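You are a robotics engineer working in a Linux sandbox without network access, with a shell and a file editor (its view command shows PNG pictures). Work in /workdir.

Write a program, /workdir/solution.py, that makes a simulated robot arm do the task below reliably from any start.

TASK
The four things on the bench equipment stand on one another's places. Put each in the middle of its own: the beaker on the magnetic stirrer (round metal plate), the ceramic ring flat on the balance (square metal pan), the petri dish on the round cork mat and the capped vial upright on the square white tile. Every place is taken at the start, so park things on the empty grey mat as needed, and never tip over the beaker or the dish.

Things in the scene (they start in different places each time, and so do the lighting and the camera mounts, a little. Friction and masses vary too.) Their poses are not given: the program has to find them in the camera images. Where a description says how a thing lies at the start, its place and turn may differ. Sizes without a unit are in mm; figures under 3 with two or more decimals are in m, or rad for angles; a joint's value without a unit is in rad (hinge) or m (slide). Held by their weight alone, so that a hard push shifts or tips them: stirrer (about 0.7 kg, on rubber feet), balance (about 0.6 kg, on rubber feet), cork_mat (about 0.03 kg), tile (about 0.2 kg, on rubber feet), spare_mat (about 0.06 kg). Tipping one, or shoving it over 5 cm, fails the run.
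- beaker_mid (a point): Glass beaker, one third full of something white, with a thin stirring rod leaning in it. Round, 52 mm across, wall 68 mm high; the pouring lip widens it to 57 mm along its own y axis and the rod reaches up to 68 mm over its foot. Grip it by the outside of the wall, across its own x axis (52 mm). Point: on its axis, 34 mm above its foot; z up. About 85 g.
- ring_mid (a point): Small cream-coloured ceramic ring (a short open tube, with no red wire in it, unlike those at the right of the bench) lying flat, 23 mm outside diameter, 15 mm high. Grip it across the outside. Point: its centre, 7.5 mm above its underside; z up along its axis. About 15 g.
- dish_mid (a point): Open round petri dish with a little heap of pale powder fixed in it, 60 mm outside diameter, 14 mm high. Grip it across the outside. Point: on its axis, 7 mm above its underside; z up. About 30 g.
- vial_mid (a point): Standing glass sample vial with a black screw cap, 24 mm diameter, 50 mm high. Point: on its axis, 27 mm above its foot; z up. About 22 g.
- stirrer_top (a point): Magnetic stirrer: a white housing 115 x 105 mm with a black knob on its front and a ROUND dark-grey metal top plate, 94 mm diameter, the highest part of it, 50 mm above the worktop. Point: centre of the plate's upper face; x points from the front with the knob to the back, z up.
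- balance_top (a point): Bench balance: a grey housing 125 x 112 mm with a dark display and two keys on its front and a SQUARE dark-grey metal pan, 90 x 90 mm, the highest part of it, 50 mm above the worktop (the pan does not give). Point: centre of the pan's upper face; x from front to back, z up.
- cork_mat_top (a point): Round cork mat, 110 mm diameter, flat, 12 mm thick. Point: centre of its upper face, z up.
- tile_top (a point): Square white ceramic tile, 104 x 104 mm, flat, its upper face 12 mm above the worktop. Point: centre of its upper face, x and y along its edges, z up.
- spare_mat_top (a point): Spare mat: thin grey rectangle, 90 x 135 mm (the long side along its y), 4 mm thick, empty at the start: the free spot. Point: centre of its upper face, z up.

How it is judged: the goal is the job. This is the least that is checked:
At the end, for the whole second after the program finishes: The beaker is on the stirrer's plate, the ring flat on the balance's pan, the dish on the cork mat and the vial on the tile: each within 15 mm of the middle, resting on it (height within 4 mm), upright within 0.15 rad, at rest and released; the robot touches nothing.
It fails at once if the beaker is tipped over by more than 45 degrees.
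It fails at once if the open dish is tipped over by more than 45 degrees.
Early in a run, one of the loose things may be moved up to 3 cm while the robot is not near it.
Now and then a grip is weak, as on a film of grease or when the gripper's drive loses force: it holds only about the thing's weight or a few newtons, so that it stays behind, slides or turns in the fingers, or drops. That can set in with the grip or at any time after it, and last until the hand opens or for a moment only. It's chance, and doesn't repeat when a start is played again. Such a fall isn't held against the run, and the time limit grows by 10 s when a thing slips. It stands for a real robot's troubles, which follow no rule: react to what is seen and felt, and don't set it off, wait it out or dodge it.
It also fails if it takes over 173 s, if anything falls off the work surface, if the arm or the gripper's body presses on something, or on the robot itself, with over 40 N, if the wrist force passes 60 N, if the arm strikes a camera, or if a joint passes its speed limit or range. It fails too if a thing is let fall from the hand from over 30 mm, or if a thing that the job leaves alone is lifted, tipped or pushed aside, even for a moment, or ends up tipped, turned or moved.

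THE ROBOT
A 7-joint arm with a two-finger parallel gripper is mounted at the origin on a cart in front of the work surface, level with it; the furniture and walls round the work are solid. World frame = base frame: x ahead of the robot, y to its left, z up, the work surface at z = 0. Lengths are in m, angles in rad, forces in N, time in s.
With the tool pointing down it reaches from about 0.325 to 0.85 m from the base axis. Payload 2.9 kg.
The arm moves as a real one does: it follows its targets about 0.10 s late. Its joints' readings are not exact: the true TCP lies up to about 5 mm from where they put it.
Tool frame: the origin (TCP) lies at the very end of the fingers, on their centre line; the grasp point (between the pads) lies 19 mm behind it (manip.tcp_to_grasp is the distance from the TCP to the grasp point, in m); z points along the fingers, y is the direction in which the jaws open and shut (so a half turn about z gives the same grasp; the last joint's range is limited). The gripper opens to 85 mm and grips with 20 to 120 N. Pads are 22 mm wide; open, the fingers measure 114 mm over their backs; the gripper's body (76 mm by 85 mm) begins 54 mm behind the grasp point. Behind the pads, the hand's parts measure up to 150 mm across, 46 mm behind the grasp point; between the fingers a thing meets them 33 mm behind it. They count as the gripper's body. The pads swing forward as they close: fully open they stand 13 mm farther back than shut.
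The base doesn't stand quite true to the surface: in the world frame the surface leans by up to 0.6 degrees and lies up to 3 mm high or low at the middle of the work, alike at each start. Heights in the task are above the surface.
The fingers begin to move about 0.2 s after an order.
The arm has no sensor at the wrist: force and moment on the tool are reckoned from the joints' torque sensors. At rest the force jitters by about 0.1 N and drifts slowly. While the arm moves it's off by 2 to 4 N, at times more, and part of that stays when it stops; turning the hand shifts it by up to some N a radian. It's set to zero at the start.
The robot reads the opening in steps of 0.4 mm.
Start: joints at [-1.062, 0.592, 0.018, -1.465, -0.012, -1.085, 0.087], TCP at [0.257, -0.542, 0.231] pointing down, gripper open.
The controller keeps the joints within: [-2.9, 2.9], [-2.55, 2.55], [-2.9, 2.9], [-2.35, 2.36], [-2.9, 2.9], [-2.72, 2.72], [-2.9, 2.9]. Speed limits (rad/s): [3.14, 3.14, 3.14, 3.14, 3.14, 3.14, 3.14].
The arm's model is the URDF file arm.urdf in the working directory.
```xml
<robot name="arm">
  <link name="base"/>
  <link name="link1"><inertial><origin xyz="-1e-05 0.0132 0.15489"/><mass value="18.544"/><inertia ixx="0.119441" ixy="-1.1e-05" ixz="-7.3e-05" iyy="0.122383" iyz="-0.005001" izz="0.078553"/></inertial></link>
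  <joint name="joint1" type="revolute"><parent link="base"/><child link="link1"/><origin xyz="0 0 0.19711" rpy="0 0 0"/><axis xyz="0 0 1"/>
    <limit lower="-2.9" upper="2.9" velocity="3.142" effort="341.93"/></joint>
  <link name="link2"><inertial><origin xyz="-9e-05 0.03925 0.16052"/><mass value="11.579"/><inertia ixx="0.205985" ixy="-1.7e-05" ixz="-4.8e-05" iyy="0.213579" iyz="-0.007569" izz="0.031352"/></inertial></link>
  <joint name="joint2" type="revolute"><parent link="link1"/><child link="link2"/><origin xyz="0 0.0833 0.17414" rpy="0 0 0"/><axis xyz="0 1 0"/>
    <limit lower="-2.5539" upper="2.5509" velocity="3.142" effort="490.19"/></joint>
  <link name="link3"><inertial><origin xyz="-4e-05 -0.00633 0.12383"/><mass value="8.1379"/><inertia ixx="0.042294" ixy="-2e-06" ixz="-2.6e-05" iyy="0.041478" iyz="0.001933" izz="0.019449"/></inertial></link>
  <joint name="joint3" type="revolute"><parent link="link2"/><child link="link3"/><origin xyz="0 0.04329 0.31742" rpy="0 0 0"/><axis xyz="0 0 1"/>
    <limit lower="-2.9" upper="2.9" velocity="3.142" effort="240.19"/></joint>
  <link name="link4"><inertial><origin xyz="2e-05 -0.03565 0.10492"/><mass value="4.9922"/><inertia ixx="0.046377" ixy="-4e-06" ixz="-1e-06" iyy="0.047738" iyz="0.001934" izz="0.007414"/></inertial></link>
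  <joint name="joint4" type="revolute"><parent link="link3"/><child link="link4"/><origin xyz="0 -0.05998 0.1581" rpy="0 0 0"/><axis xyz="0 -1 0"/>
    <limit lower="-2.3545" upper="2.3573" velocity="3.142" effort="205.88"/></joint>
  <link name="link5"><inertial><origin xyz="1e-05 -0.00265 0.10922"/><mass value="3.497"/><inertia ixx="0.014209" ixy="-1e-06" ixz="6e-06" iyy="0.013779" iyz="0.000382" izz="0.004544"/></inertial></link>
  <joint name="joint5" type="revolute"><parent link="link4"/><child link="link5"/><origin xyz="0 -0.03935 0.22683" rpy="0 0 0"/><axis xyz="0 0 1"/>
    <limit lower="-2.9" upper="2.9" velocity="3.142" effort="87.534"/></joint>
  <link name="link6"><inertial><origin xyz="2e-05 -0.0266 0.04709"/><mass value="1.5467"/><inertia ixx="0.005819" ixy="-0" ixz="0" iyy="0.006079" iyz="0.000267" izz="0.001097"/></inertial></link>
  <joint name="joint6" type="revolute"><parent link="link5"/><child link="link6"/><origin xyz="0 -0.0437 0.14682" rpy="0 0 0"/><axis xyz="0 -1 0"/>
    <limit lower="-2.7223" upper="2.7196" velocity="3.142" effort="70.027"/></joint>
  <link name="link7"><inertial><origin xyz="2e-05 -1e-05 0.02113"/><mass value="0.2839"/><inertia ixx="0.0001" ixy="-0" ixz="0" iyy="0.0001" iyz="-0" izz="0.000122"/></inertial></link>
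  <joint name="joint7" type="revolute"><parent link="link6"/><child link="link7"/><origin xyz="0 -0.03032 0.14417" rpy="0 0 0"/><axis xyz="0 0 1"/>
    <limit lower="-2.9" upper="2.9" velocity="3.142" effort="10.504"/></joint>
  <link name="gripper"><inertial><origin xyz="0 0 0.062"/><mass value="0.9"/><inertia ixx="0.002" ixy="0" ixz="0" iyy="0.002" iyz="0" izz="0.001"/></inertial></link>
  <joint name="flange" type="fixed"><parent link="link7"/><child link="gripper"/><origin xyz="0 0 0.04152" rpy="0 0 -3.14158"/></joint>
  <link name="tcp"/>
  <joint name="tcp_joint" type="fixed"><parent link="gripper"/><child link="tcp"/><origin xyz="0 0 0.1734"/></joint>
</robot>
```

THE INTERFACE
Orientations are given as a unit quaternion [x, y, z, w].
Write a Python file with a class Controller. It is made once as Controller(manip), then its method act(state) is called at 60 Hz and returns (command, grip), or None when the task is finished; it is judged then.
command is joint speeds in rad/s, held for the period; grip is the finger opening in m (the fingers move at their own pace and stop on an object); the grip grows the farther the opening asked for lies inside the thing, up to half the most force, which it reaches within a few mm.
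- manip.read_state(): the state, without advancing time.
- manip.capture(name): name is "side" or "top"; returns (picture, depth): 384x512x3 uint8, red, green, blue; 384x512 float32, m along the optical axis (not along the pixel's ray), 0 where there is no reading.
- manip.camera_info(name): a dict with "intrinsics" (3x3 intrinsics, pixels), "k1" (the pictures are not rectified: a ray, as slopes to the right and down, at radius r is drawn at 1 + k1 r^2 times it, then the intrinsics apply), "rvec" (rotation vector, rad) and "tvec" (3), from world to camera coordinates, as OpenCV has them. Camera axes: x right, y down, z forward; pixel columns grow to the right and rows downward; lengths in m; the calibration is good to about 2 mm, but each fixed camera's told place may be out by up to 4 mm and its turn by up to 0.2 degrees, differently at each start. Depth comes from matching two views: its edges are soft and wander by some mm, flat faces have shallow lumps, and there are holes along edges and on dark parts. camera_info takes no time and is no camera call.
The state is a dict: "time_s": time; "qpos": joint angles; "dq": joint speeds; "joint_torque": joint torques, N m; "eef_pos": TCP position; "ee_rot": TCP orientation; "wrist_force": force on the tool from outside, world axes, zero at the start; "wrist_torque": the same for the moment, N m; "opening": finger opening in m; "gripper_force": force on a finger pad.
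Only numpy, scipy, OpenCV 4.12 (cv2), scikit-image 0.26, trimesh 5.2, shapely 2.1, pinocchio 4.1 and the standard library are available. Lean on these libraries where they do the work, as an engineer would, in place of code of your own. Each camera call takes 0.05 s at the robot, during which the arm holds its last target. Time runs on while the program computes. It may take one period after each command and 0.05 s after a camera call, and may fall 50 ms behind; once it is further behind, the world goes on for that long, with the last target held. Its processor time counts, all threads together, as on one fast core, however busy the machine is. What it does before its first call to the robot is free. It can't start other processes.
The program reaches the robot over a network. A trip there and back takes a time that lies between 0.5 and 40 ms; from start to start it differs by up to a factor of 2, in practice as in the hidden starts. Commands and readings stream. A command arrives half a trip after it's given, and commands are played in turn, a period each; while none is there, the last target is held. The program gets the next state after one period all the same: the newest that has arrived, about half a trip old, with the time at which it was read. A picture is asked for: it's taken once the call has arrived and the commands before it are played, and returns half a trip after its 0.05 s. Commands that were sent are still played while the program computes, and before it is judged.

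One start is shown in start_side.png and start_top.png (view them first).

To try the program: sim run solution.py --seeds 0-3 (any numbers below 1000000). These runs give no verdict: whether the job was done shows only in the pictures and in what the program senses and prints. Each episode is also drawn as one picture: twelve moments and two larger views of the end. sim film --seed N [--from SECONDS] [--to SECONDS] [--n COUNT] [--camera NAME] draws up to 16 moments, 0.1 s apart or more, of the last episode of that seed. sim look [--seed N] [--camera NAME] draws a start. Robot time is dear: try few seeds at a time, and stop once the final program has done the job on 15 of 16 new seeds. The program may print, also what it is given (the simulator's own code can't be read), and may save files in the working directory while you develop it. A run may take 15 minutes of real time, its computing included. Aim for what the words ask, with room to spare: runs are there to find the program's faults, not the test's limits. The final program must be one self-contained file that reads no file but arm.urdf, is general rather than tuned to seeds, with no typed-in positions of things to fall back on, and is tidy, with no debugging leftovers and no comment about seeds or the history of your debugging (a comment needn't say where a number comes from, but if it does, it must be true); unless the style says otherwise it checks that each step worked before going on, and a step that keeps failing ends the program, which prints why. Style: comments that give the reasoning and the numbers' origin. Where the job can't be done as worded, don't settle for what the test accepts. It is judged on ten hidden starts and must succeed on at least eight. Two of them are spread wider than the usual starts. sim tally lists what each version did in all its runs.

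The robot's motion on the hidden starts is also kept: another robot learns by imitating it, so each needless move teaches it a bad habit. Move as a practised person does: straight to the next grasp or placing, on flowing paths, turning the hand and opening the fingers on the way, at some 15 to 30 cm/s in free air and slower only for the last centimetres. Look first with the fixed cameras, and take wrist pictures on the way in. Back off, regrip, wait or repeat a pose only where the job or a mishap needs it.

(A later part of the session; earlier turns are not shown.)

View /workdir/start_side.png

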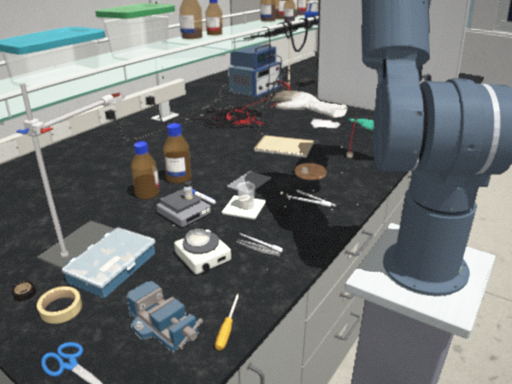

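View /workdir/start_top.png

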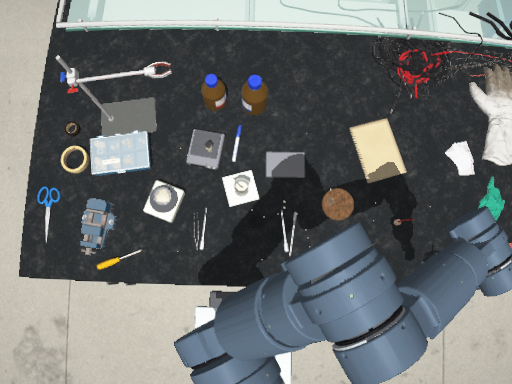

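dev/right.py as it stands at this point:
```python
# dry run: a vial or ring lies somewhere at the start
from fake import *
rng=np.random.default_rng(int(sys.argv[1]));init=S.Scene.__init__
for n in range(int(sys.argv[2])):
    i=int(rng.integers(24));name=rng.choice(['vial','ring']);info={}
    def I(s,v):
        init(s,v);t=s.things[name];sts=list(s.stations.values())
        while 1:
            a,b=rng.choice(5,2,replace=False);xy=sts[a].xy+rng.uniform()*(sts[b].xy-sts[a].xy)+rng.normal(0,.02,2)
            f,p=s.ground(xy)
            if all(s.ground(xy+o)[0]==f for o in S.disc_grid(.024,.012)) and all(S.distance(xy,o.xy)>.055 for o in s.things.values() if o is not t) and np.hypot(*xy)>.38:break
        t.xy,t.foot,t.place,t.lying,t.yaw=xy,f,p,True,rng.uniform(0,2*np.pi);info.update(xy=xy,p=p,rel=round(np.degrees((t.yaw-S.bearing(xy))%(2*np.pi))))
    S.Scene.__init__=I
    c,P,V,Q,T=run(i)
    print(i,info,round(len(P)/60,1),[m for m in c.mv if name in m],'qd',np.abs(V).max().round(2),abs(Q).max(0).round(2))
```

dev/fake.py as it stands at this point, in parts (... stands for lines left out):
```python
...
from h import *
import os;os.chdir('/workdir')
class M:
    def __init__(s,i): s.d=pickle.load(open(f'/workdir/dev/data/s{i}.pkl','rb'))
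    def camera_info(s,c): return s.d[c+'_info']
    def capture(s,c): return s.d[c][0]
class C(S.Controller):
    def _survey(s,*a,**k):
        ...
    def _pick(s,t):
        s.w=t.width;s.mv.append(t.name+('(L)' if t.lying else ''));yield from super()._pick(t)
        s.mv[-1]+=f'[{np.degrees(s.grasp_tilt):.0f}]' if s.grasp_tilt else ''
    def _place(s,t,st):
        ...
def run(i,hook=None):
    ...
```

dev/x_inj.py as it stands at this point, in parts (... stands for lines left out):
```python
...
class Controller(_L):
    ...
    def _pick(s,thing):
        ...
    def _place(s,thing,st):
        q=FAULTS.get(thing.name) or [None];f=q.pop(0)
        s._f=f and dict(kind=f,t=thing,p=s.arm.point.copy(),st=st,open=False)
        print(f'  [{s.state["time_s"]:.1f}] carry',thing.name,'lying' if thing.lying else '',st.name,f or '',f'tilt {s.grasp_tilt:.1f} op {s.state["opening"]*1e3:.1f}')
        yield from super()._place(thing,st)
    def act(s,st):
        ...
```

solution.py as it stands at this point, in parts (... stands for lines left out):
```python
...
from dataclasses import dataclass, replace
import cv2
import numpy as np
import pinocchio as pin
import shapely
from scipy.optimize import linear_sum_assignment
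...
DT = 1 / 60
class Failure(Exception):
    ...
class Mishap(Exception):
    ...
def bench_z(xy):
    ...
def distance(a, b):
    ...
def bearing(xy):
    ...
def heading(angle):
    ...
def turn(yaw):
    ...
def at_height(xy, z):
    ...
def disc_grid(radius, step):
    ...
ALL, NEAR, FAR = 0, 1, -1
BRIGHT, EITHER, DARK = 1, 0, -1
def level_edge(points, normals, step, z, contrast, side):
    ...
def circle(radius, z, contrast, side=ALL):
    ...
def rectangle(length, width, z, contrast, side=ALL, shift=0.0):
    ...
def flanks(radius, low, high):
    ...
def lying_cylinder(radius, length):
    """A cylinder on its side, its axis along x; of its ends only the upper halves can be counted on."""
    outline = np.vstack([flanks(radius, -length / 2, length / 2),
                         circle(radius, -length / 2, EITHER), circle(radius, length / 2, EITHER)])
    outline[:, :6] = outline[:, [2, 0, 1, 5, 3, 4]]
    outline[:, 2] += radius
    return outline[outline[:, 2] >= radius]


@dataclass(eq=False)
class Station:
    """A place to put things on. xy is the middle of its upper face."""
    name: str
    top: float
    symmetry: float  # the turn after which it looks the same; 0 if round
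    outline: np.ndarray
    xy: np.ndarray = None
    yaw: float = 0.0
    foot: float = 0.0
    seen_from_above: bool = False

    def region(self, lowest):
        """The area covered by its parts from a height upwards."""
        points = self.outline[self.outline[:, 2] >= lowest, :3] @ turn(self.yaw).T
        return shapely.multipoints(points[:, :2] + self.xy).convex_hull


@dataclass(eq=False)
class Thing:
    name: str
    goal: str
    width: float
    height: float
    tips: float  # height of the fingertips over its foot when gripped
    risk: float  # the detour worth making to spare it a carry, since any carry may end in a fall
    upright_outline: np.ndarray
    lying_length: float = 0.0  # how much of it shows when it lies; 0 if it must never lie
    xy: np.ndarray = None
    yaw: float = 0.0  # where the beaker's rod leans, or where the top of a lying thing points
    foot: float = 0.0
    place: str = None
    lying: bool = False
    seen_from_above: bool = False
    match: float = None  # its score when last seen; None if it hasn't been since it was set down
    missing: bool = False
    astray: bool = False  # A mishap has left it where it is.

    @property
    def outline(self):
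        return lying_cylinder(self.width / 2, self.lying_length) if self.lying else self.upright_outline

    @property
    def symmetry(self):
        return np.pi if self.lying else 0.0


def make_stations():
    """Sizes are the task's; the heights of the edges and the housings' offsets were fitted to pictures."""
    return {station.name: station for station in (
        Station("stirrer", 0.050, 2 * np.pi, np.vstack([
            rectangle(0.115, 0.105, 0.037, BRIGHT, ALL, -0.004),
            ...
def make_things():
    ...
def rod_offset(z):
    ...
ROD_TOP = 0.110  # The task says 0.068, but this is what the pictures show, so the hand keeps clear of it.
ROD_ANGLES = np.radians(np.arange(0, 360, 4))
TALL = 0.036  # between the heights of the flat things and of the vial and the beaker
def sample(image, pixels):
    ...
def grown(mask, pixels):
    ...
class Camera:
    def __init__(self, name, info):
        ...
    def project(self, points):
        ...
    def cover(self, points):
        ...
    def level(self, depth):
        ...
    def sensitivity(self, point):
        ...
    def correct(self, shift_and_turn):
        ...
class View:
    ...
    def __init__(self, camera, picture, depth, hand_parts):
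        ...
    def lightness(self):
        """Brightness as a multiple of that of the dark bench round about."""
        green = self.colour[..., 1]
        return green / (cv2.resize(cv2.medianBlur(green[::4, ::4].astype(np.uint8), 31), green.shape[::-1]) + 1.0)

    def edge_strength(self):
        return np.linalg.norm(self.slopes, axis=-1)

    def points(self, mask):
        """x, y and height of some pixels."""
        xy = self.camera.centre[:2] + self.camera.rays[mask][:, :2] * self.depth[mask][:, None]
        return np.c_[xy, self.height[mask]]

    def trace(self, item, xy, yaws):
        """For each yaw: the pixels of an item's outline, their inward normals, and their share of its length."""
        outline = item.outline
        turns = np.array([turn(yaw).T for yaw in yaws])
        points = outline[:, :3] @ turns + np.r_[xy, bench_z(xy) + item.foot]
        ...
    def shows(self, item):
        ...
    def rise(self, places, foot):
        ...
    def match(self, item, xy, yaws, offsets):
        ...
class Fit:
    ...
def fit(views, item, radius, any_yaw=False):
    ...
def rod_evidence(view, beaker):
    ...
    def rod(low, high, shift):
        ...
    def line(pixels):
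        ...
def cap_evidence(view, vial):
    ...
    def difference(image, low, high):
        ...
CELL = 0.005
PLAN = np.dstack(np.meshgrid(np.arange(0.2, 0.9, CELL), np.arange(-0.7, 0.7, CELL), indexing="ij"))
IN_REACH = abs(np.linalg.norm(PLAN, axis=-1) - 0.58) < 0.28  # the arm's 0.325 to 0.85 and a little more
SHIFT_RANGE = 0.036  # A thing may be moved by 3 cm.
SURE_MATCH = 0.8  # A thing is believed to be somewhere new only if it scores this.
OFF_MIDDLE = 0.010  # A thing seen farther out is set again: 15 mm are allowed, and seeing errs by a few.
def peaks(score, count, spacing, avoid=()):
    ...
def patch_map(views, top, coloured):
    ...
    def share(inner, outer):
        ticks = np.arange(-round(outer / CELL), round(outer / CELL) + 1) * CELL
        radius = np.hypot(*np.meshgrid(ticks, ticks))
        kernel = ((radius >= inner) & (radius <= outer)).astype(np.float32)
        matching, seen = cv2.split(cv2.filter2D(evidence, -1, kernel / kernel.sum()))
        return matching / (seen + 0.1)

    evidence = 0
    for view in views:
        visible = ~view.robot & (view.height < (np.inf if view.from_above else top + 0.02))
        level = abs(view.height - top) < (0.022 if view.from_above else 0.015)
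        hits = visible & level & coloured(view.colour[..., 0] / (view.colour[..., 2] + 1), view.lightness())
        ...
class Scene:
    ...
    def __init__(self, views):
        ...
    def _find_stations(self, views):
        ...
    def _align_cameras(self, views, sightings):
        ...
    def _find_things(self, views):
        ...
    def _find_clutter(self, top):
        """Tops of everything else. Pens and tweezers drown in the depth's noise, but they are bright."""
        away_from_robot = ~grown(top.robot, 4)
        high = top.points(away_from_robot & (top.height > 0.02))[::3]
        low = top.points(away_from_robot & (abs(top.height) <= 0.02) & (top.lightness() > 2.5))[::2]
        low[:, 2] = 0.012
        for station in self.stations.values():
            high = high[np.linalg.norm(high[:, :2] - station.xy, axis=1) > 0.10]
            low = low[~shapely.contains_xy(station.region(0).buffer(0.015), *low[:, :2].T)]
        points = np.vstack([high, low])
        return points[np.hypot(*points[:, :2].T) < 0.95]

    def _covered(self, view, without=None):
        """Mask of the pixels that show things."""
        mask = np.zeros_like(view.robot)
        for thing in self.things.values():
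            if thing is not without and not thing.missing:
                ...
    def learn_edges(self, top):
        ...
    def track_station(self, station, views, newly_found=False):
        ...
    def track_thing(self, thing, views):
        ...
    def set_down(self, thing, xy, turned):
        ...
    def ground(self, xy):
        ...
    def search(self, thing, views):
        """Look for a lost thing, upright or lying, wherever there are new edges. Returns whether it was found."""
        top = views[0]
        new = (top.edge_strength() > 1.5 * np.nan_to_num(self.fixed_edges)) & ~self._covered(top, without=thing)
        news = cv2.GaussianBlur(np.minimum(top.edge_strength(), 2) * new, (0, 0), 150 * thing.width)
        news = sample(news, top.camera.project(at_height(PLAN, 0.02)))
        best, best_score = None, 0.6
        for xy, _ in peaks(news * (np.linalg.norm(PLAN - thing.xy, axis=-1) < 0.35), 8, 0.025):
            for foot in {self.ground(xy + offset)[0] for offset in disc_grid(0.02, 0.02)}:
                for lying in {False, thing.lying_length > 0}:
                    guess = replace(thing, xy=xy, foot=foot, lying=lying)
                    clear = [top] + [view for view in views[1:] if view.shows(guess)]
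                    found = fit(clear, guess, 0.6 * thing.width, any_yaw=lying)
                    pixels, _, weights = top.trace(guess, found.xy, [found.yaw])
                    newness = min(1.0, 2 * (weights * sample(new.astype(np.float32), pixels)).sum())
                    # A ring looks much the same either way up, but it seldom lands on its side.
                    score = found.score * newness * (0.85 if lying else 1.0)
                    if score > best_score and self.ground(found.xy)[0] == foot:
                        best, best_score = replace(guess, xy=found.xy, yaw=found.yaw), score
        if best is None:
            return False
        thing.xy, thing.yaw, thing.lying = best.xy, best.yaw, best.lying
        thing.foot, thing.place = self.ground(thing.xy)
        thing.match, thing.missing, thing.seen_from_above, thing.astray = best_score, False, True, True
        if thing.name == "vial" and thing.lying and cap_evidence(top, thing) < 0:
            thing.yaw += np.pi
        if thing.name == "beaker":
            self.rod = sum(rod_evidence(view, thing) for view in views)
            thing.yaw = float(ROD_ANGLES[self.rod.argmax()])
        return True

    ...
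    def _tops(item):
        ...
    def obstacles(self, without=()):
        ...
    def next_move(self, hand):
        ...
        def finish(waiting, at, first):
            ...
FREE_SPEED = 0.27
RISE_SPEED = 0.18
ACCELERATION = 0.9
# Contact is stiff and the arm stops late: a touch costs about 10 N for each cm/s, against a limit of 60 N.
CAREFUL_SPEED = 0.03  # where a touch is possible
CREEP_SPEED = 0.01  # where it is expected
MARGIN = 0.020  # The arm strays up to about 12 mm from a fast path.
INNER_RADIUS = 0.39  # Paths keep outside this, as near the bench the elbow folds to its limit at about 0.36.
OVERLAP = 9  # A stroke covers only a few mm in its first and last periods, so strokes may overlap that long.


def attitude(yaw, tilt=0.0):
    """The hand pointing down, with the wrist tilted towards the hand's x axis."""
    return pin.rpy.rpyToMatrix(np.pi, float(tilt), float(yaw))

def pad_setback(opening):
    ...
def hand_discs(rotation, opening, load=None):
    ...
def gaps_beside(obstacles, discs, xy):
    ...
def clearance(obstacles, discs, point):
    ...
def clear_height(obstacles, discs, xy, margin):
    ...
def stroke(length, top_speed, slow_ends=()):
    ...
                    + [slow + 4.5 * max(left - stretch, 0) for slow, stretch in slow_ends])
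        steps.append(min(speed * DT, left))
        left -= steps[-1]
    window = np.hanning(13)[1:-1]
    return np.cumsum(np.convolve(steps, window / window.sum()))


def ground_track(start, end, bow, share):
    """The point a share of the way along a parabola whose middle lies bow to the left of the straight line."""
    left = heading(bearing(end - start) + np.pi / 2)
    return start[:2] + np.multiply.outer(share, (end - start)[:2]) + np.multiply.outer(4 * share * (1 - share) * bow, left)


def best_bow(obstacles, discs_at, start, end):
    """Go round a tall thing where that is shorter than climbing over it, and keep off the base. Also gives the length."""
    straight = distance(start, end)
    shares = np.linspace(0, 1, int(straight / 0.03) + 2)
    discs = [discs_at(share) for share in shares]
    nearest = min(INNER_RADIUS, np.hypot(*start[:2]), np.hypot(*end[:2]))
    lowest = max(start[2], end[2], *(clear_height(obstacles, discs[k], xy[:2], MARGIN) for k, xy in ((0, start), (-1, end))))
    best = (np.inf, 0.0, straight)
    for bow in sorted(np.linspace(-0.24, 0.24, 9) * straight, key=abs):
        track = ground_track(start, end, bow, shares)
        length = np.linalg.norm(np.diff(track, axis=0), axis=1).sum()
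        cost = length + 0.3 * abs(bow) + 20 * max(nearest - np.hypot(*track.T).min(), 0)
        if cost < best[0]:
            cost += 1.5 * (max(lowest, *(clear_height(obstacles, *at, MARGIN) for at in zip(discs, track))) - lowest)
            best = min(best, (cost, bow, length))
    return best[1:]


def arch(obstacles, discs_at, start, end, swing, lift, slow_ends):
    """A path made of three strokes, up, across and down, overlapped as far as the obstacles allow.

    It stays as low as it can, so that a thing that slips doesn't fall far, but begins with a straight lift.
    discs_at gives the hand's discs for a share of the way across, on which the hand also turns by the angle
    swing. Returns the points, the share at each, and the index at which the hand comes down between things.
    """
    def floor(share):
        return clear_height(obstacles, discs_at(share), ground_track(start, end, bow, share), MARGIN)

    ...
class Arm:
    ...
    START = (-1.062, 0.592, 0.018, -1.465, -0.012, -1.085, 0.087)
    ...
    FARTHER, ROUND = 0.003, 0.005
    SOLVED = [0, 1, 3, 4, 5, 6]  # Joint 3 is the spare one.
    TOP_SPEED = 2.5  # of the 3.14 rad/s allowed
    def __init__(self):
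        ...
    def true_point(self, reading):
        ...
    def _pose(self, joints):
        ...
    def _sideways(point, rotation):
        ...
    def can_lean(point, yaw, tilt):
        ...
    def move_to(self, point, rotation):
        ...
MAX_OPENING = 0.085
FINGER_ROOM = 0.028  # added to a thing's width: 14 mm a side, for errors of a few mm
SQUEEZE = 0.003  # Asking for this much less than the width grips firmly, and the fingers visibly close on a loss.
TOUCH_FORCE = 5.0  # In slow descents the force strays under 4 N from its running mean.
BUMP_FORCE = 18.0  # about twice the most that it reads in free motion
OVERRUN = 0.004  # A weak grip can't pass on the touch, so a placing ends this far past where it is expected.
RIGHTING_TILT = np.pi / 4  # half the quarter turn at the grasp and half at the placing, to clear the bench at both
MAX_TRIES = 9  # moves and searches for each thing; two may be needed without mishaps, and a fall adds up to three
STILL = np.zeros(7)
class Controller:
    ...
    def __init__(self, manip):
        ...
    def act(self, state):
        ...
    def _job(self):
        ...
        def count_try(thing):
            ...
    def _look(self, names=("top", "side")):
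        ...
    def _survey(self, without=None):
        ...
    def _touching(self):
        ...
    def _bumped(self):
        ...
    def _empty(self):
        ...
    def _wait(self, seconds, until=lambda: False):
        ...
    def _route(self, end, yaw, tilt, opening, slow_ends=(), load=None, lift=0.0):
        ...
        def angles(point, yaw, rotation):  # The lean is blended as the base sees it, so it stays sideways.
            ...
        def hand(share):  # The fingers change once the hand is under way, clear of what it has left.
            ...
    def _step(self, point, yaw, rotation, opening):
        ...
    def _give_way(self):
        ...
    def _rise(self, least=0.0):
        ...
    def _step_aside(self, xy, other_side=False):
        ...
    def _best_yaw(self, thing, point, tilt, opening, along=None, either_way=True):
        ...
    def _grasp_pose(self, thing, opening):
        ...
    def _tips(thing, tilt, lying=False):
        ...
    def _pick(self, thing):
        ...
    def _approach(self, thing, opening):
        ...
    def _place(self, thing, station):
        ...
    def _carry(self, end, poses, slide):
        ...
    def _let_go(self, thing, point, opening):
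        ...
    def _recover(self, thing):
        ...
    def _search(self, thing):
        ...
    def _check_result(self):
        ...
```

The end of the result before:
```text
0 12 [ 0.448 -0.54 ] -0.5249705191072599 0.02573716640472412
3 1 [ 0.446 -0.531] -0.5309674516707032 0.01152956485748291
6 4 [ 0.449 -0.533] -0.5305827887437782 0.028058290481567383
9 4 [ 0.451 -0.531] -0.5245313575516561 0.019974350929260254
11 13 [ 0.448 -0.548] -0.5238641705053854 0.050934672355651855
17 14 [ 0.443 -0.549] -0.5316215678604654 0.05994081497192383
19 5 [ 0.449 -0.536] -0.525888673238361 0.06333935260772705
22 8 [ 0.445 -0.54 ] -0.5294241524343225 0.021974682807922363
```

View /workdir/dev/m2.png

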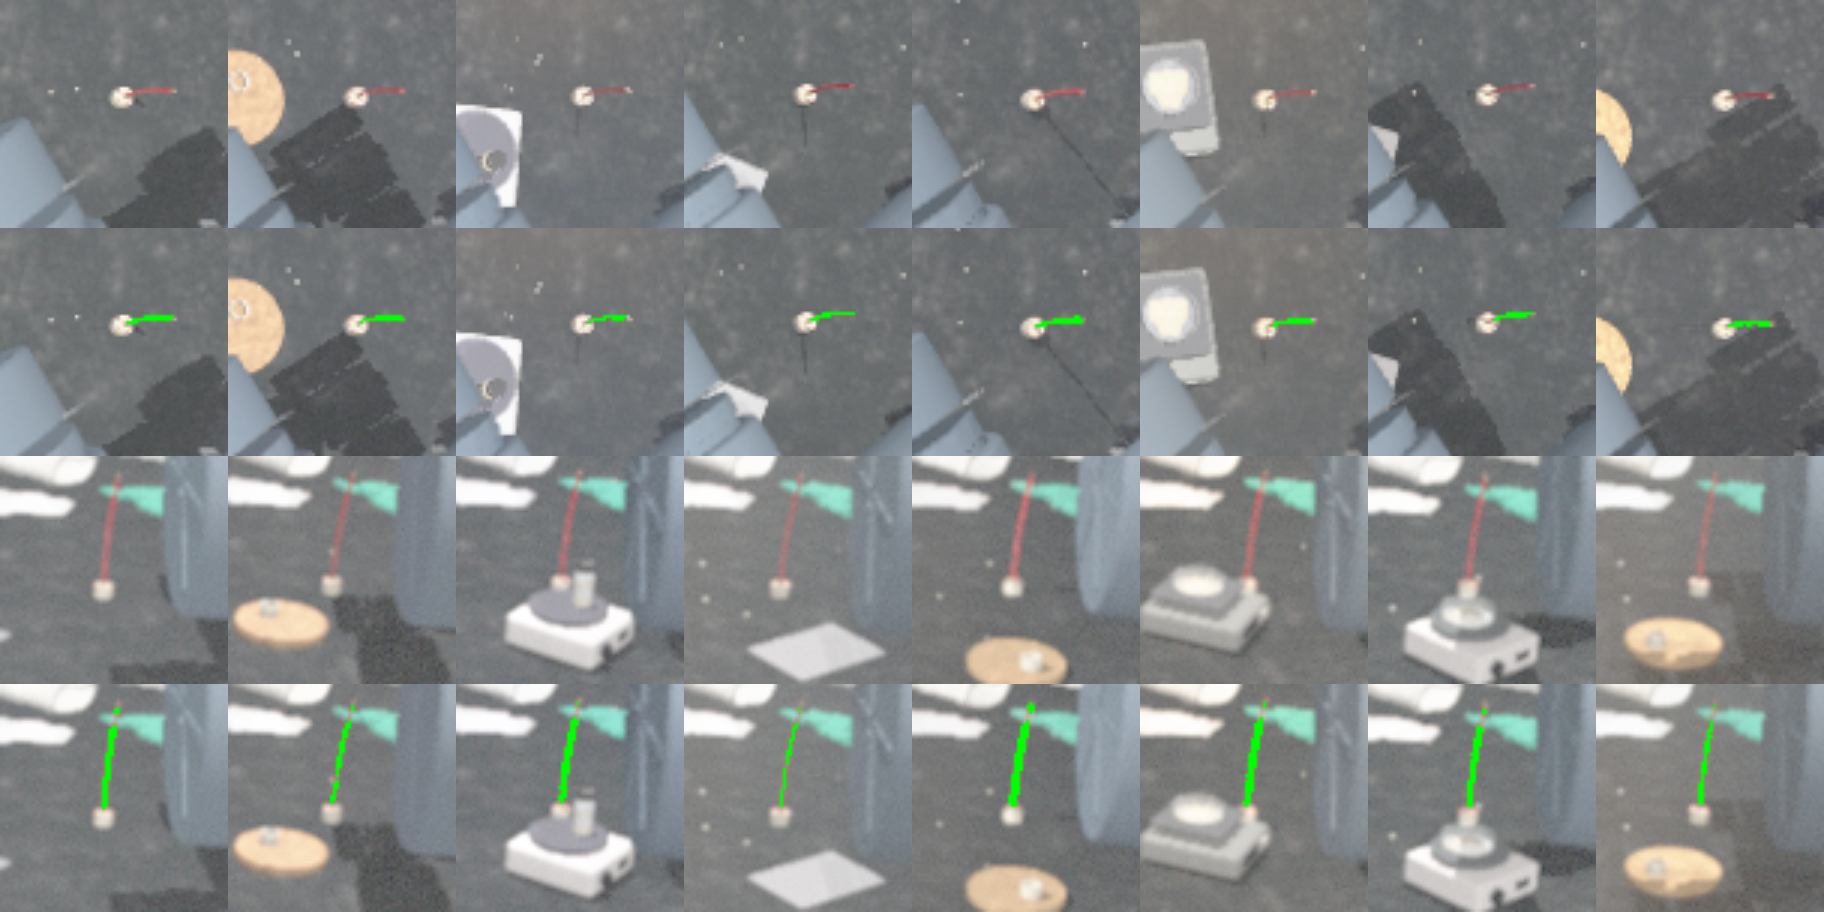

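```bash
cd /workdir && python3 - <<'E'
s=open('solution.py').read()
def rep(a,b,n=1):
    global s
    assert s.count(a)==n,(a,s.count(a))
    s=s.replace(a,b)
rep('''        """Brightness as a multiple of that of the dark bench round about."""
        green = self.colour[..., 1]
        return green / (cv2.resize(cv2.medianBlur(green[::4, ::4].astype(np.uint8), 31), green.shape[::-1]) + 1.0)
''','''        """Red, green and blue as multiples of the brightness of the dark bench round about."""
        bench = cv2.medianBlur(self.colour[::4, ::4, 1].astype(np.uint8), 31)
        return self.colour / (cv2.resize(bench, self.tone.shape[::-1])[..., None] + np.float32(1))
''')
rep('''    def points(self, mask):
        """x, y and height of some pixels."""
        xy = self.camera.centre[:2] + self.camera.rays[mask][:, :2] * self.depth[mask][:, None]
        return np.c_[xy, self.height[mask]]
''','''    def locate(self, mask, height):
        """x and y of some pixels, given their height."""
        rays, centre = self.camera.rays[mask], self.camera.centre
        return centre[:2] + rays[:, :2] * ((height - centre[2]) / rays[:, 2])[:, None]
''')
rep('''        hits = visible & level & coloured(view.colour[..., 0] / (view.colour[..., 2] + 1), view.lightness())''',
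'''        hits = visible & level & coloured(view.colour[..., 0] / (view.colour[..., 2] + 1), view.lightness()[..., 1])''')
a=s.index('        """Tops of everything else.');b=s.index("        return points[np.hypot(*points[:, :2].T) < 0.95]")
s=s[:a]+'''        """Tops of everything else.

        Depth misses pens and tweezers, but they are bright, and the red wires that stand in the other rings.
        The heights given to these were judged from the side camera's pictures.
        """
        free = ~grown(top.robot, 4)
        raised = free & (top.height > 0.02)
        bright = free & ~raised & (top.lightness().max(-1) > 2.5)
        red = free & ~raised & (top.colour[..., 0] > 1.5 * top.colour[..., 1] + 5)
        high = np.c_[top.locate(raised, top.height[raised]), top.height[raised]][::3]
        thin = np.vstack([at_height(top.locate(bright, 0.005)[::2], 0.012), at_height(top.locate(red, 0.02), 0.15)])
        for station in self.stations.values():
            high = high[np.linalg.norm(high[:, :2] - station.xy, axis=1) > 0.10]
            thin = thin[~shapely.contains_xy(station.region(0).buffer(0.015), *thin[:, :2].T)]
        points = np.vstack([high, thin])
'''+s[b:]
rep('''INNER_RADIUS = 0.39  # Paths keep outside this, as near the bench the elbow folds to its limit at about 0.36.
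''','''# Paths keep between these distances from the base. Near the bench the elbow folds to its limit at about
# 0.36, and from about 0.8 the wrist would meet raised equipment, which the pictures can't tell from the arm.
INNER_RADIUS, OUTER_RADIUS = 0.39, 0.72
''')
a=s.index("def ground_track");b=s.index("def arch(")
s=s[:a]+'''def ground_track(start, end, bow, share):
    """The point a share of the way along a parabola whose middle lies bow to the left of the straight line."""
    share, left = np.asarray(share)[..., None], heading(bearing(end - start) + np.pi / 2)
    return start[:2] + share * (end - start)[:2] + 4 * share * (1 - share) * bow * left


def best_bow(obstacles, discs_at, start, end):
    """The bow and the length of the track: straight, unless going round something is shorter than climbing it."""
    def floors(track, indices):
        return [clear_height(obstacles, discs[k], track[k], MARGIN) for k in indices]

    straight = distance(start, end)
    shares = np.linspace(0, 1, int(straight / 0.03) + 2)
    discs = [discs_at(share) for share in shares]
    lowest = max(start[2], end[2], *floors((start[:2], end[:2]), (0, -1)))
    radii = (np.hypot(*start[:2]), np.hypot(*end[:2]))
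    best = (np.inf, 0.0, straight)
    for bow in sorted(np.linspace(-0.24, 0.24, 9) * straight, key=abs):
        track = ground_track(start, end, bow, shares)
        length, radius = np.linalg.norm(np.diff(track, axis=0), axis=1).sum(), np.hypot(*track.T)
        trespass = max(min(INNER_RADIUS, *radii) - radius.min(), radius.max() - max(OUTER_RADIUS, *radii), 0)
        cost = length + 0.3 * abs(bow) + 20 * trespass
        if cost < best[0]:
            climb = max(lowest, *floors(track, range(len(track)))) - lowest
            best = min(best, (cost + 1.5 * climb, bow, length))
    return best[1:]


'''+s[b:]
rep("guess = replace(thing, xy=xy, foot=foot, lying=lying)","guess = replace(thing, xy=xy, yaw=0.0, foot=foot, lying=lying)")
open('solution.py','w').write(s)
E
grep -n "^class Controller" solution.py; sed -n '/^# -* the job/,$p' solution.py
```

```text
901:class Controller:
# ------------------------------------------------------------------------------------------------ the job
MAX_OPENING = 0.085
FINGER_ROOM = 0.028  # added to a thing's width: 14 mm a side, for errors of a few mm
SQUEEZE = 0.003  # Asking for this much less than the width grips firmly, and the fingers visibly close on a loss.
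TOUCH_FORCE = 5.0  # In slow descents the force strays under 4 N from its running mean.
BUMP_FORCE = 18.0  # about twice the most that it reads in free motion
OVERRUN = 0.004  # A weak grip can't pass on the touch, so a placing ends this far past where it is expected.
RIGHTING_TILT = np.pi / 4  # half the quarter turn at the grasp and half at the placing, to clear the bench at both
MAX_TRIES = 9  # moves and searches for each thing; two may be needed without mishaps, and a fall adds up to three
STILL = np.zeros(7)


class Controller:
    """The steps are generators that yield the joint speeds for one period at a time."""

    def __init__(self, manip):
        self.manip = manip
        self.arm = Arm()
        self.cameras = [Camera(name, manip.camera_info(name)) for name in ("top", "side")]
        self.yaw = bearing(self.arm.rotation[:, 0])
        self.grip = MAX_OPENING
        self.held = None
        self.grasp_yaw = self.grasp_tilt = 0.0
        self.departure = 0.0
        self.state = self.scene = None
        self.usual_force = 0.0
        self.script = self._job()

    def act(self, state):
        self.state = state
        self.usual_force += 0.06 * (state["wrist_force"][2] - self.usual_force)  # follows the drift within 0.3 s
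        try:
            return next(self.script), self.grip
        except StopIteration:
            return None
        except Failure as reason:
            print(f"Giving up: {reason}.")
            return None

    def _job(self):
        self.scene = Scene(self._look())
        things = self.scene.things.values()
        tries = {thing: 0 for thing in things}

        def count_try(thing):
            tries[thing] += 1
            if tries[thing] > MAX_TRIES:
                raise Failure(f"the {thing.name} is still not in place after {MAX_TRIES} tries")

        while True:
            for thing in things:
                if thing.missing:
                    count_try(thing)
                    yield from self._search(thing)
            move = self.scene.next_move(self.arm.point)
            if move is None:
                yield from self._check_result()
                if not any(thing.missing for thing in things) and self.scene.next_move(self.arm.point) is None:
                    return
                continue
            thing, station = move
            count_try(thing)
            try:
                yield from self._pick(thing)
                yield from self._place(thing, station)
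            except Mishap as mishap:
                print(f"At {self.state['time_s']:.1f} s {mishap}.")
                yield from self._recover(thing)

    # -------------------------------------------------------------------------------------------- senses
    def _look(self, names=("top", "side")):
        box = np.array([(x, y, z) for x in (-1, 1) for y in (-1, 1) for z in (0, -1)], float)
        parts = [box * (0.013, 0.009, 0.05) + (0, side * (self.state["opening"] / 2 + 0.008), 0) for side in (-1, 1)]
        parts += [box * (0.03, 0.075, 0.06) - (0, 0, 0.05), box * (0.04, 0.04, 0.2) - (0, 0, 0.07)]
        hand = [part @ self.arm.rotation.T + self.arm.point for part in parts]
        return [View(camera, *self.manip.capture(camera.name), hand) for camera in self.cameras if camera.name in names]

    def _survey(self, without=None):
        """Update everything but the thing between the fingers. This also checks the last thing set down."""
        views = self._look()
        for station in self.scene.stations.values():
            self.scene.track_station(station, views)
        for thing in self.scene.things.values():
            if thing is not without:
                self.scene.track_thing(thing, views)
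        return views

    def _touching(self):
        return self.state["wrist_force"][2] - self.usual_force > TOUCH_FORCE

    def _bumped(self):
        """A large force, other than the press of a grasp or a placing that the hand is only just leaving."""
        return self.state["time_s"] > self.departure + 0.6 and np.linalg.norm(self.state["wrist_force"]) > BUMP_FORCE

    def _empty(self):
        """The fingers have reached the opening asked for. A grip that is merely weak still holds them apart."""
        return self.state["opening"] < self.grip + 0.0008 and self.state["gripper_force"] < 1.0

    # -------------------------------------------------------------------------------------------- motions
    def _wait(self, seconds, until=lambda: False):
        for _ in range(round(seconds / DT)):
            if until():
                return True
            yield STILL
        return False

    def _route(self, end, yaw, tilt, opening, slow_ends=(), load=None, lift=0.0):
        """An arch to a pose, as arguments for _step, and the index at which its last descent begins."""
        def angles(point, yaw, rotation):  # The lean is blended as the base sees it, so it stays sideways.
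            return np.r_[yaw, bearing(point), turn(-bearing(point)) @ pin.log3(rotation @ attitude(yaw).T)]

        def hand(share):  # The fingers change once the hand is under way, clear of what it has left.
            now = first + share * change
            rotation = pin.exp3(turn(now[1]) @ now[2:]) @ attitude(now[0])
            return now[0], rotation, opening if share > 0.02 else self.grip

        first = angles(self.arm.point, self.yaw, self.arm.rotation)
        change = angles(end, yaw, attitude(yaw, tilt)) - first
        points, shares, descent = arch(self.scene.obstacles(without=(self.held,)),
                                       lambda share: hand_discs(*hand(share)[1:], load), self.arm.point, end,
                                       np.linalg.norm(change * (1, 0, 2, 2, 2)), lift, slow_ends)
        self.departure = self.state["time_s"]
        return [(point, *hand(share)) for point, share in zip(points, shares)], descent

    def _step(self, point, yaw, rotation, opening):
        self.yaw, self.grip = yaw, opening
        return self.arm.move_to(point, rotation)

    def _give_way(self):
        """Call the target back to where the arm is, or it would go on pressing to catch up."""
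        yield self.arm.move_to(self.arm.true_point(self.state["eef_pos"]), self.arm.rotation)

    def _rise(self, least=0.0):
        """Go straight up until the side camera can see under the hand."""
        start, discs = self.arm.point, hand_discs(self.arm.rotation, self.grip)
        clear = clear_height(self.scene.obstacles(without=(self.held,)), discs, start[:2], 2 * MARGIN)
        for rise in stroke(max(clear - start[2], least), RISE_SPEED):
            yield self.arm.move_to(start + (0, 0, rise), self.arm.rotation)

    def _step_aside(self, xy, other_side=False):
        """Swing the arm out of the top camera's view of a spot, at the height at which it starts.

        To the right it also leaves the side camera's view free, but there is room for that only from the middle.
        """
        to_right = (bearing(xy) > -0.35) != other_side
        angle = np.clip(bearing(xy) + (-0.85 if to_right else 0.7), -1.15, 0.9)
        yield from self._rise()
        yaw = np.clip(self.yaw, angle - 2.0, angle + 2.0)
        for pose in self._route(np.r_[0.55 * heading(angle), 0.22], yaw, 0.0, self.grip)[0]:
            yield self._step(*pose)
            if self._bumped():
                raise Failure("the arm bumped into something while getting out of the cameras' way")
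        yield from self._wait(0.15)  # The arm arrives that much later than its target.

    def _best_yaw(self, thing, point, tilt, opening, along=None, either_way=True):
        """The yaw nearest the present one that leaves room for the fingers, and that room.

        along asks for the hand's x axis to lie in that direction, or in the opposite one if either_way.
        """
        support = self.scene.stations.get(self.scene.ground(point[:2])[1])
        obstacles = self.scene.obstacles(without=(thing, support))
        if along is None:
            yaws = self.yaw + np.radians(np.arange(-180, 181, 6))
        else:
            yaws = along + np.pi * np.arange(-6, 7, 1 if either_way else 2)
        yaws = [yaw for yaw in yaws if abs(yaw - bearing(point)) <= 2.3  # Joint 7 stays in its range.
                and (not tilt or self.arm.can_lean(point, yaw, tilt))]
        if not yaws:
            return self.yaw, 0.0
        room = np.array([clearance(obstacles, hand_discs(attitude(yaw, tilt), opening), point) for yaw in yaws])
        cost = abs(np.array(yaws) - self.yaw) + 400 * np.maximum(0.012 - room, 0)
        return float(yaws[cost.argmin()]), float(room[cost.argmin()])

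    def _grasp_pose(self, thing, opening):
        """Point, yaw and tilt for gripping a thing where it is."""
        floor = bench_z(thing.xy) + thing.foot
        if not thing.lying:
            point = np.r_[thing.xy, floor + thing.tips - pad_setback(thing.width)]
            along = thing.yaw if thing.name == "beaker" else None  # The jaws then close clear of lip and rod.
            return point, self._best_yaw(thing, point, 0.0, opening, along)[0], 0.0
        # To stand it up the hand leans over its top end. Either end of the ring will do.
        tilt = RIGHTING_TILT
        for top in [thing.yaw] + [thing.yaw + np.pi] * (thing.name == "ring"):
            from_middle = self._tips(thing, tilt) - thing.lying_length / 2
            point = np.r_[thing.xy + from_middle * heading(top), floor + self._tips(thing, tilt, lying=True)]
            yaw, room = self._best_yaw(thing, point, tilt, opening, top, either_way=False)
            if room > 0.004:
                return point, yaw, tilt
        # It lies awkwardly for that, so it is first taken from above and laid down better.
        point = np.r_[thing.xy, floor + self._tips(thing, 0.0, lying=True)]
        return point, self._best_yaw(thing, point, 0.0, opening, thing.yaw)[0], 0.0

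    @staticmethod
    def _tips(thing, tilt, lying=False):
        """Height of the fingertips' middle over the ground. A corner of the tilted, 22 mm wide pads is lower."""
        return max(0.003 + 0.011 * abs(np.sin(tilt)), 0.0 if lying else thing.tips)

    def _pick(self, thing):
        opening = min(thing.width + FINGER_ROOM, MAX_OPENING)
        for _ in range(3):
            if (yield from self._approach(thing, opening)):
                break
        else:
            raise Mishap(f"the {thing.name} wouldn't keep still")
        self.scene.learn_edges(self._survey(without=thing)[0])
        for _ in range(2):
            yield from self._wait(1.0, lambda: self.state["opening"] < thing.width + 0.0005)
            if (yield from self._wait(0.2, lambda: self.state["gripper_force"] > 15)):
                break
            if self._empty():
                raise Mishap(f"the fingers missed the {thing.name}")
            print(f"At {self.state['time_s']:.1f} s the grip on the {thing.name} was weak.")
            self.grip = thing.width + 0.008
            yield from self._wait(1.0, lambda: self.state["opening"] > thing.width + 0.004)
            self.grip = thing.width - SQUEEZE
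        else:
            raise Mishap(f"the fingers got no firm hold of the {thing.name}")
        if self.state["opening"] > thing.width + 0.006:
            raise Mishap(f"the fingers caught something wider than the {thing.name}")
        self.held = thing

    def _approach(self, thing, opening):
        """Bring the fingers round a thing and start closing them. Stops short, giving False, if it has moved."""
        aim = thing.xy
        end, self.grasp_yaw, self.grasp_tilt = self._grasp_pose(thing, opening)
        # After a mishap it may lean on something, so a finger could meet it anywhere below its top.
        slow_ends = [(CREEP_SPEED, 0.0), (CAREFUL_SPEED, thing.astray * (thing.height - thing.tips + 0.01))]
        poses, descent = self._route(end, self.grasp_yaw, self.grasp_tilt, opening, slow_ends)
        for k, (*pose, grip) in enumerate(poses):
            # The fingers start 0.2 s after an order and the arm is 0.1 s late, so they can be told early.
            yield self._step(*pose, thing.width - SQUEEZE if k >= len(poses) - 8 else grip)
            if self._bumped():
                yield from self._give_way()
                raise Mishap(f"the hand bumped into something on its way to the {thing.name}")
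            if k == descent and not thing.lying:
                self.scene.track_thing(thing, self._look(["side"]))
                if thing.missing:
                    raise Mishap(f"the {thing.name} was gone")
                if distance(thing.xy, aim) > 0.006:
                    return False
        return True

    def _place(self, thing, station):
        opening = min(thing.width + FINGER_ROOM, MAX_OPENING)
        tilt = -self.grasp_tilt  # A quarter turn, if the thing was taken at a tilt to stand it up.
        thing.lying = thing.lying and not tilt
        tips = self._tips(thing, tilt, thing.lying)
        below_tcp = tips - pad_setback(thing.width)
        point = np.r_[station.xy, bench_z(station.xy) + station.top + below_tcp - OVERRUN]
        along = bearing(point) + np.pi / 2 if thing.lying else None  # as it must lie to be stood up
        yaw = self._best_yaw(thing, point, tilt, opening, along)[0]
        # A weak grip may have let it slide down unnoticed, so it can touch early, by most of the length held.
        length_held = (thing.width if thing.lying else thing.height) - tips
        slide = min(0.024, length_held)
        slow_ends = [(CREEP_SPEED, OVERRUN + 0.0015), (CAREFUL_SPEED, OVERRUN + slide)]
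        load = (0.03 if thing.lying or tilt else thing.width / 2, below_tcp + slide / 3)
        for _ in range(3):
            # The lift is straight until the fingers would be clear of a thing that stayed behind.
            poses, _ = self._route(point, yaw, tilt, self.grip, slow_ends, load, lift=length_held + 0.004)
            if (yield from self._carry(point, poses, slide)):
                break
            print(f"At {self.state['time_s']:.1f} s the {thing.name} bumped into something.")
            load = (load[0], load[1] + 0.025)
            yield from self._rise(0.025)
        else:
            raise Failure(f"the way to the {station.name} is blocked")
        self._let_go(thing, self.arm.point, opening)
        yield from self._give_way()
        self._survey(without=thing)
        if not (yield from self._wait(1.5, lambda: self.state["opening"] > thing.width + 0.003)):
            raise Failure("the fingers don't open")

    def _carry(self, end, poses, slide):
        """Follow a route until the held thing touches down. Gives False if it meets something else."""
        for pose in poses:
            yield self._step(*pose)
            if self._empty():
                raise Mishap(f"the {self.held.name} slipped from the fingers")
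            if self._touching() and np.linalg.norm(self.arm.point - end) < OVERRUN + slide:
                return True
            if self._bumped():
                yield from self._give_way()
                return False
        return True

    def _let_go(self, thing, point, opening):
        self.scene.set_down(thing, point[:2], self.yaw - self.grasp_yaw)
        self.held, self.grip = None, opening

    # -------------------------------------------------------------------------------------------- checks
    def _recover(self, thing):
        """After a mishap, free the hand and find out where the thing is now."""
        opening = min(thing.width + FINGER_ROOM, MAX_OPENING)
        if self.held:
            hand = self.arm.true_point(self.state["eef_pos"])
            self._let_go(thing, hand, opening)
            # If it left the fingertips just over the ground it is still standing there, under the hand.
            fall = hand[2] - bench_z(hand) - thing.foot - thing.height
            thing.missing = fall > 0.02 or self.grasp_tilt != 0
        else:
            self.grip = opening
            yield from self._wait(1.0, lambda: self.state["opening"] > thing.width + 0.003)
        thing.match, thing.astray = None, True
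        yield from self._rise(0.02)
        if not (thing.missing or thing.lying):
            self._survey()
        thing.missing = (thing.match or 0.0) < SURE_MATCH

    def _search(self, thing):
        for other_side in (False, True):
            yield from self._step_aside(thing.xy, other_side)
            if self.scene.search(thing, self._survey(without=thing)):
                return
        raise Failure(f"the {thing.name} can't be found" + ("" if thing.lying_length else " standing upright"))

    def _check_result(self):
        """Lift the hand clear and look. It moves farther only if a thing hasn't been seen since it was set down."""
        yield from self._rise()
        self._survey()
        for thing in self.scene.things.values():
            if thing.match is None:
                yield from self._step_aside(thing.xy)
                self._survey()
```

```bash
cd /workdir && python3 - <<'E'
s=open('solution.py').read()
def rep(a,b,n=1):
    global s
    assert s.count(a)==n,(a,s.count(a))
    s=s.replace(a,b)
rep('''STILL = np.zeros(7)

''','''STILL = np.zeros(7)


def opening_for(width):
    return min(width + FINGER_ROOM, MAX_OPENING)


def lowest_tips(tilt):
    """How near the ground the fingertips' middle may go. A corner of the tilted, 22 mm wide pads is lower."""
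    return 0.003 + 0.011 * abs(np.sin(tilt))


@dataclass
class Grasp:
    point: np.ndarray
    tilt: float
    width: float  # of the thing, between the pads
    yaw: float
    room: float  # between the open hand and anything else

''')
rep('''        self.held = None
        self.grasp_yaw = self.grasp_tilt = 0.0
        self.departure = 0.0
        self.state = self.scene = None
        self.usual_force = 0.0
''','''        self.state = self.scene = self.grasp = self.held = None
        self.departure = 0.0  # when the present route began
        self.usual_force = 0.0  # running mean of the upward force
''')
rep("yield from self._recover(thing)","yield from self._recover(thing, station)")
rep("def _best_yaw(self, thing, point, tilt, opening, along=None, either_way=True):","def _best_yaw(self, thing, point, tilt, width, along=None, either_way=True):")
rep('''        room = np.array([clearance(obstacles, hand_discs(attitude(yaw, tilt), opening), point) for yaw in yaws])
''','''        room = np.array([clearance(obstacles, hand_discs(attitude(yaw, tilt), opening_for(width)), point)
                         for yaw in yaws])
''')
a=s.index("    def _grasp_pose(self");b=s.index("    def _carry(self")
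s=s[:a]+'''    def _choose_grasp(self, thing):
        def grasp(xy, tips, tilt, width, along, either_way=True):
            point = np.r_[xy, bench_z(xy) + thing.foot + tips - pad_setback(width)]
            return Grasp(point, tilt, width, *self._best_yaw(thing, point, tilt, width, along, either_way))

        if not thing.lying:  # Across the rod's lean the jaws close clear of the beaker's lip and rod.
            return grasp(thing.xy, thing.tips, 0.0, thing.width, thing.yaw if thing.name == "beaker" else None)
        # To stand it up the hand leans over its top end; either end of the ring will do.
        tips = lowest_tips(RIGHTING_TILT)
        from_middle = max(tips, thing.tips) - thing.lying_length / 2
        grasps = [grasp(thing.xy + from_middle * heading(top), tips, RIGHTING_TILT, thing.width, top, False)
                  for top in [thing.yaw] + [thing.yaw + np.pi] * (thing.name == "ring")]
        # Failing that it is first laid down better, gripped by its ends if it has rolled against something.
        grasps += [grasp(thing.xy, lowest_tips(0), 0.0, thing.width, thing.yaw),
                   grasp(thing.xy, lowest_tips(0), 0.0, thing.height, thing.yaw + np.pi / 2)]
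        return max(grasps, key=lambda option: min(option.room, 0.004))

    def _pick(self, thing):
        for _ in range(3):
            if (yield from self._approach(thing)):
                break
        else:
            raise Mishap(f"the {thing.name} wouldn't keep still")
        self.scene.learn_edges(self._survey(without=thing)[0])
        width = self.grasp.width
        for _ in range(2):
            yield from self._wait(1.0, lambda: self.state["opening"] < width + 0.0005)
            if (yield from self._wait(0.2, lambda: self.state["gripper_force"] > FIRM_GRIP)):
                break
            if self._empty():
                raise Mishap(f"the fingers missed the {thing.name}")
            print(f"At {self.state['time_s']:.1f} s the grip on the {thing.name} was weak.")
            yield from self._open(width + 0.008)
            self.grip = width - SQUEEZE
        else:
            raise Mishap(f"the fingers got no firm hold of the {thing.name}")
        if self.state["opening"] > width + 0.006:
            raise Mishap(f"the fingers caught something wider than the {thing.name}")
        self.held = thing

    def _approach(self, thing):
        """Bring the fingers round a thing and start closing them. Stops short, giving False, if it has moved."""
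        aim = thing.xy
        grasp = self.grasp = self._choose_grasp(thing)
        slow_ends = [(CREEP_SPEED, 0.0)]
        if thing.astray:  # It may lean on something, so that a finger could meet it anywhere below its top.
            slow_ends.append((CAREFUL_SPEED, thing.rise_over_tips + 0.008))
        poses, descent = self._route(grasp.point, grasp.yaw, grasp.tilt, opening_for(grasp.width), slow_ends)
        for k, (*pose, grip) in enumerate(poses):
            # The fingers start 0.2 s after an order and the arm is 0.1 s late, so they can be told early.
            yield self._step(*pose, grasp.width - SQUEEZE if k >= len(poses) - 8 else grip)
            if self._bumped():
                yield from self._give_way()
                raise Mishap(f"the hand bumped into something on its way to the {thing.name}")
            if k == descent and not thing.lying:
                self.scene.track_thing(thing, self._look(["side"]))
                if thing.missing:
                    raise Mishap(f"the {thing.name} was gone")
                if distance(thing.xy, aim) > 0.006:
                    return False
        return True

    def _place(self, thing, station):
        grasp = self.grasp
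        tilt = -grasp.tilt  # A quarter turn, if the thing was taken at a tilt to stand it up.
        stays_lying = thing.lying and not tilt
        below_tcp = max(lowest_tips(tilt), 0.0 if stays_lying else thing.tips) - pad_setback(grasp.width)
        point = np.r_[station.xy, bench_z(station.xy) + station.top + below_tcp - OVERRUN]
        # To be stood up it has to lie square to the line from the base.
        along = bearing(point) + np.pi / 2 + grasp.yaw - thing.yaw if stays_lying else None
        yaw = self._best_yaw(thing, point, tilt, grasp.width, along)[0]
        # A weak grip may have let it slide down unnoticed, so it can touch early, by most of the length held.
        slide = min(0.024, thing.rise_over_tips)
        slow_ends = [(CREEP_SPEED, OVERRUN + 0.0015), (CAREFUL_SPEED, OVERRUN + slide)]
        load = (max(thing.width, thing.height * thing.lying) / 2, below_tcp + slide / 3)
        for _ in range(3):
            # The lift is straight until the fingers would be clear of a thing that stayed behind.
            poses, _ = self._route(point, yaw, tilt, self.grip, slow_ends, load, lift=thing.rise_over_tips + 0.004)
            if (yield from self._carry(point, poses, slide)):
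                break
            print(f"At {self.state['time_s']:.1f} s the {thing.name} bumped into something.")
            load = (load[0], load[1] + 0.025)
            yield from self._rise(0.025)
        else:
            raise Failure(f"the way to the {station.name} is blocked")
        self.scene.set_down(thing, self.arm.point[:2], self.yaw - grasp.yaw)
        self.held, thing.lying = None, stays_lying
        self.grip = opening_for(grasp.width)
        yield from self._give_way()
        self._survey(without=thing)
        yield from self._open(self.grip)

'''+s[b:]
a=s.index("    def _let_go(self");b=s.index("    def _search(self")
s=s[:a]+'''    def _open(self, opening):
        """Open the fingers, and wait only until they are off the thing."""
        self.grip = opening
        if not (yield from self._wait(1.5, lambda: self.state["opening"] > self.grasp.width + 0.003)):
            raise Failure("the fingers don't open")

    # -------------------------------------------------------------------------------------------- checks
    def _recover(self, thing, station):
        """After a mishap, free the hand. The thing counts as missing unless it is seen standing under it."""
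        under_hand = False
        if self.held:
            hand = self.arm.true_point(self.state["eef_pos"])
            stayed_behind = distance(hand, thing.xy) < 0.08  # It is felt to be gone only once the hand moves on.
            if not stayed_behind:
                self.scene.set_down(thing, hand[:2], self.yaw - self.grasp.yaw)
            under_hand = not thing.lying and (stayed_behind or distance(hand, station.xy) < 0.02)
            self.held, self.grip = None, opening_for(self.grasp.width)
        else:
            yield from self._open(opening_for(self.grasp.width))
        thing.match, thing.astray = None, True
        yield from self._rise(0.02)
        if under_hand:
            yield from self._wait(ARM_LAG)
            self._survey()
        thing.missing = (thing.match or 0.0) < SURE_MATCH

'''+s[b:]
rep("yield from self._wait(0.15)  # The arm arrives that much later than its target.","yield from self._wait(ARM_LAG)")
rep("TOUCH_FORCE = 5.0 ","FIRM_GRIP = 15.0  # Sound grips read 28 to 60 N, and those of a failing drive under 10 N.\nARM_LAG = 0.15  # by when the arm has all but caught up with its target\nTOUCH_FORCE = 5.0 ")
rep('''    @property
    def symmetry(self):
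        return np.pi if self.lying else 0.0
''','''    @property
    def symmetry(self):
        return np.pi if self.lying else 0.0

    @property
    def rise_over_tips(self):
        """About how far it reaches up between the fingers."""
        return self.width if self.lying else self.height - self.tips
''')
s=s.replace("rise_over_tips","length_held")
open('solution.py','w').write(s)
E
sed -i 's/s\.grasp_tilt/s.grasp.tilt/g' dev/fake.py dev/x_inj.py
cd dev; python3 - <<'E'
s=open('fake.py').read()
s=s.replace("s.w=t.width;s.mv.append","s.mv.append").replace("        op=max(op","        c.w=c.grasp.width if c.grasp else 0\n        op=max(op")
s=s.replace("if s.grasp.tilt else ''","if s.grasp.tilt else '[ends]' if s.grasp.width!=t.width else ''")
open('fake.py','w').write(s)
E
python3 fake.py 3 17 6; python3 right.py 1 16
```

```text
3 35.3 ['ring>spare', 'dish>cork ', 'ring>balan', 'vial>spare', 'beaker>stirr', 'vial>tile'] vmax 0.32 qd 0.96 [0.027 0.032 0.036 0.636] [1.06 1.05 0.02 2.09 0.03 1.09 1.81]
17 30.7 ['dish>spare', 'ring>balan', 'vial>tile', 'beaker>stirr', 'dish>cork '] vmax 0.32 qd 1.22 [0.018 0.023 0.026 0.586] [1.06 1.08 0.02 2.01 0.04 1.08 1.67]
6 41.6 ['dish>spare', 'ring>balan', 'dish>cork ', 'beaker>spare', 'vial>tile', 'beaker>stirr'] vmax 0.32 qd 1.51 [0.026 0.028 0.029 0.571] [1.06 1.02 0.02 2.19 0.05 1.08 1.97]
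11 {'xy': array([ 0.608, -0.117]), 'p': None, 'rel': 282} 40.3 ['ring(L)>balan', 'ring(L)[45]>balan'] qd 1.35 [1.06 1.35 0.73 2.04 0.31 1.1  2.31]
20 {'xy': array([ 0.588, -0.011]), 'p': None, 'rel': 43} 39.3 ['ring(L)[ends]>balan', 'ring(L)[45]>balan'] qd 1.27 [1.06 1.44 0.73 2.16 0.21 1.1  2.19]
10 {'xy': array([ 0.596, -0.154]), 'p': 'spare mat', 'rel': 228} 39.6 ['ring(L)>balan', 'ring(L)[45]>balan'] qd 1.4 [1.06 1.48 0.73 2.1  0.19 1.18 2.  ]
19 {'xy': array([ 0.496, -0.245]), 'p': None, 'rel': 259} 33.2 ['vial(L)>tile', 'vial(L)[45]>tile'] qd 1.57 [1.08 1.4  0.73 2.13 0.35 1.08 2.15]
6 {'xy': array([0.633, 0.251]), 'p': 'cork mat', 'rel': 17} 48.5 ['ring(L)>balan', 'ring(L)[45]>balan'] qd 1.7 [1.06 1.45 0.73 2.19 0.23 1.13 1.97]
9 {'xy': array([0.642, 0.035]), 'p': None, 'rel': 68} 26.9 ['vial(L)[45]>tile'] qd 1.41 [1.06 1.59 0.71 2.01 0.28 1.45 2.37]
15 {'xy': array([ 0.665, -0.183]), 'p': 'spare mat', 'rel': 255} 35.3 ['ring(L)[45]>balan'] qd 1.34 [1.43 1.63 0.72 2.12 0.25 1.46 2.04]
16 {'xy': array([0.476, 0.108]), 'p': None, 'rel': 266} 37.8 ['ring(L)>balan', 'ring(L)[45]>balan'] qd 1.37 [1.39 1.39 0.73 1.97 0.26 1.08 2.42]
3 {'xy': array([ 0.575, -0.24 ]), 'p': None, 'rel': 205} 40.2 ['ring(L)>balan', 'ring(L)[45]>balan'] qd 1.18 [1.47 1.34 0.73 2.09 0.33 1.09 2.22]
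6 {'xy': array([ 0.472, -0.324]), 'p': None, 'rel': 164} 45.5 ['ring(L)[ends]>balan', 'ring(L)[45]>balan'] qd 1.28 [1.06 1.46 0.73 2.19 0.2  1.14 2.02]
22 {'xy': array([ 0.414, -0.139]), 'p': None, 'rel': 196} 35.5 ['ring(L)[45]>balan'] qd 1.09 [1.06 1.47 0.68 2.16 0.12 1.29 2.03]
14 {'xy': array([ 0.539, -0.07 ]), 'p': None, 'rel': 13} 30.6 ['ring(L)[ends]>balan', 'ring(L)[45]>balan'] qd 1.66 [1.45 1.33 0.73 2.12 0.34 1.08 2.1 ]
17 {'xy': array([ 0.476, -0.312]), 'p': None, 'rel': 323} 34.9 ['ring(L)>balan', 'ring(L)[45]>balan'] qd 1.22 [1.52 1.41 0.73 2.01 0.24 1.08 2.05]
17 {'xy': array([ 0.527, -0.103]), 'p': None, 'rel': 228} 35.6 ['ring(L)>balan', 'ring(L)[45]>balan'] qd 1.22 [1.52 1.41 0.73 2.01 0.25 1.08 2.05]
18 {'xy': array([0.485, 0.175]), 'p': None, 'rel': 323} 28.7 ['vial(L)[45]>tile'] qd 1.34 [1.09 1.51 0.64 2.11 0.8  1.59 2.42]
19 {'xy': array([ 0.615, -0.045]), 'p': None, 'rel': 21} 34.4 ['vial(L)[ends]>tile', 'vial(L)[45]>tile'] qd 1.21 [1.07 1.39 0.73 2.13 0.38 1.08 2.17]
```

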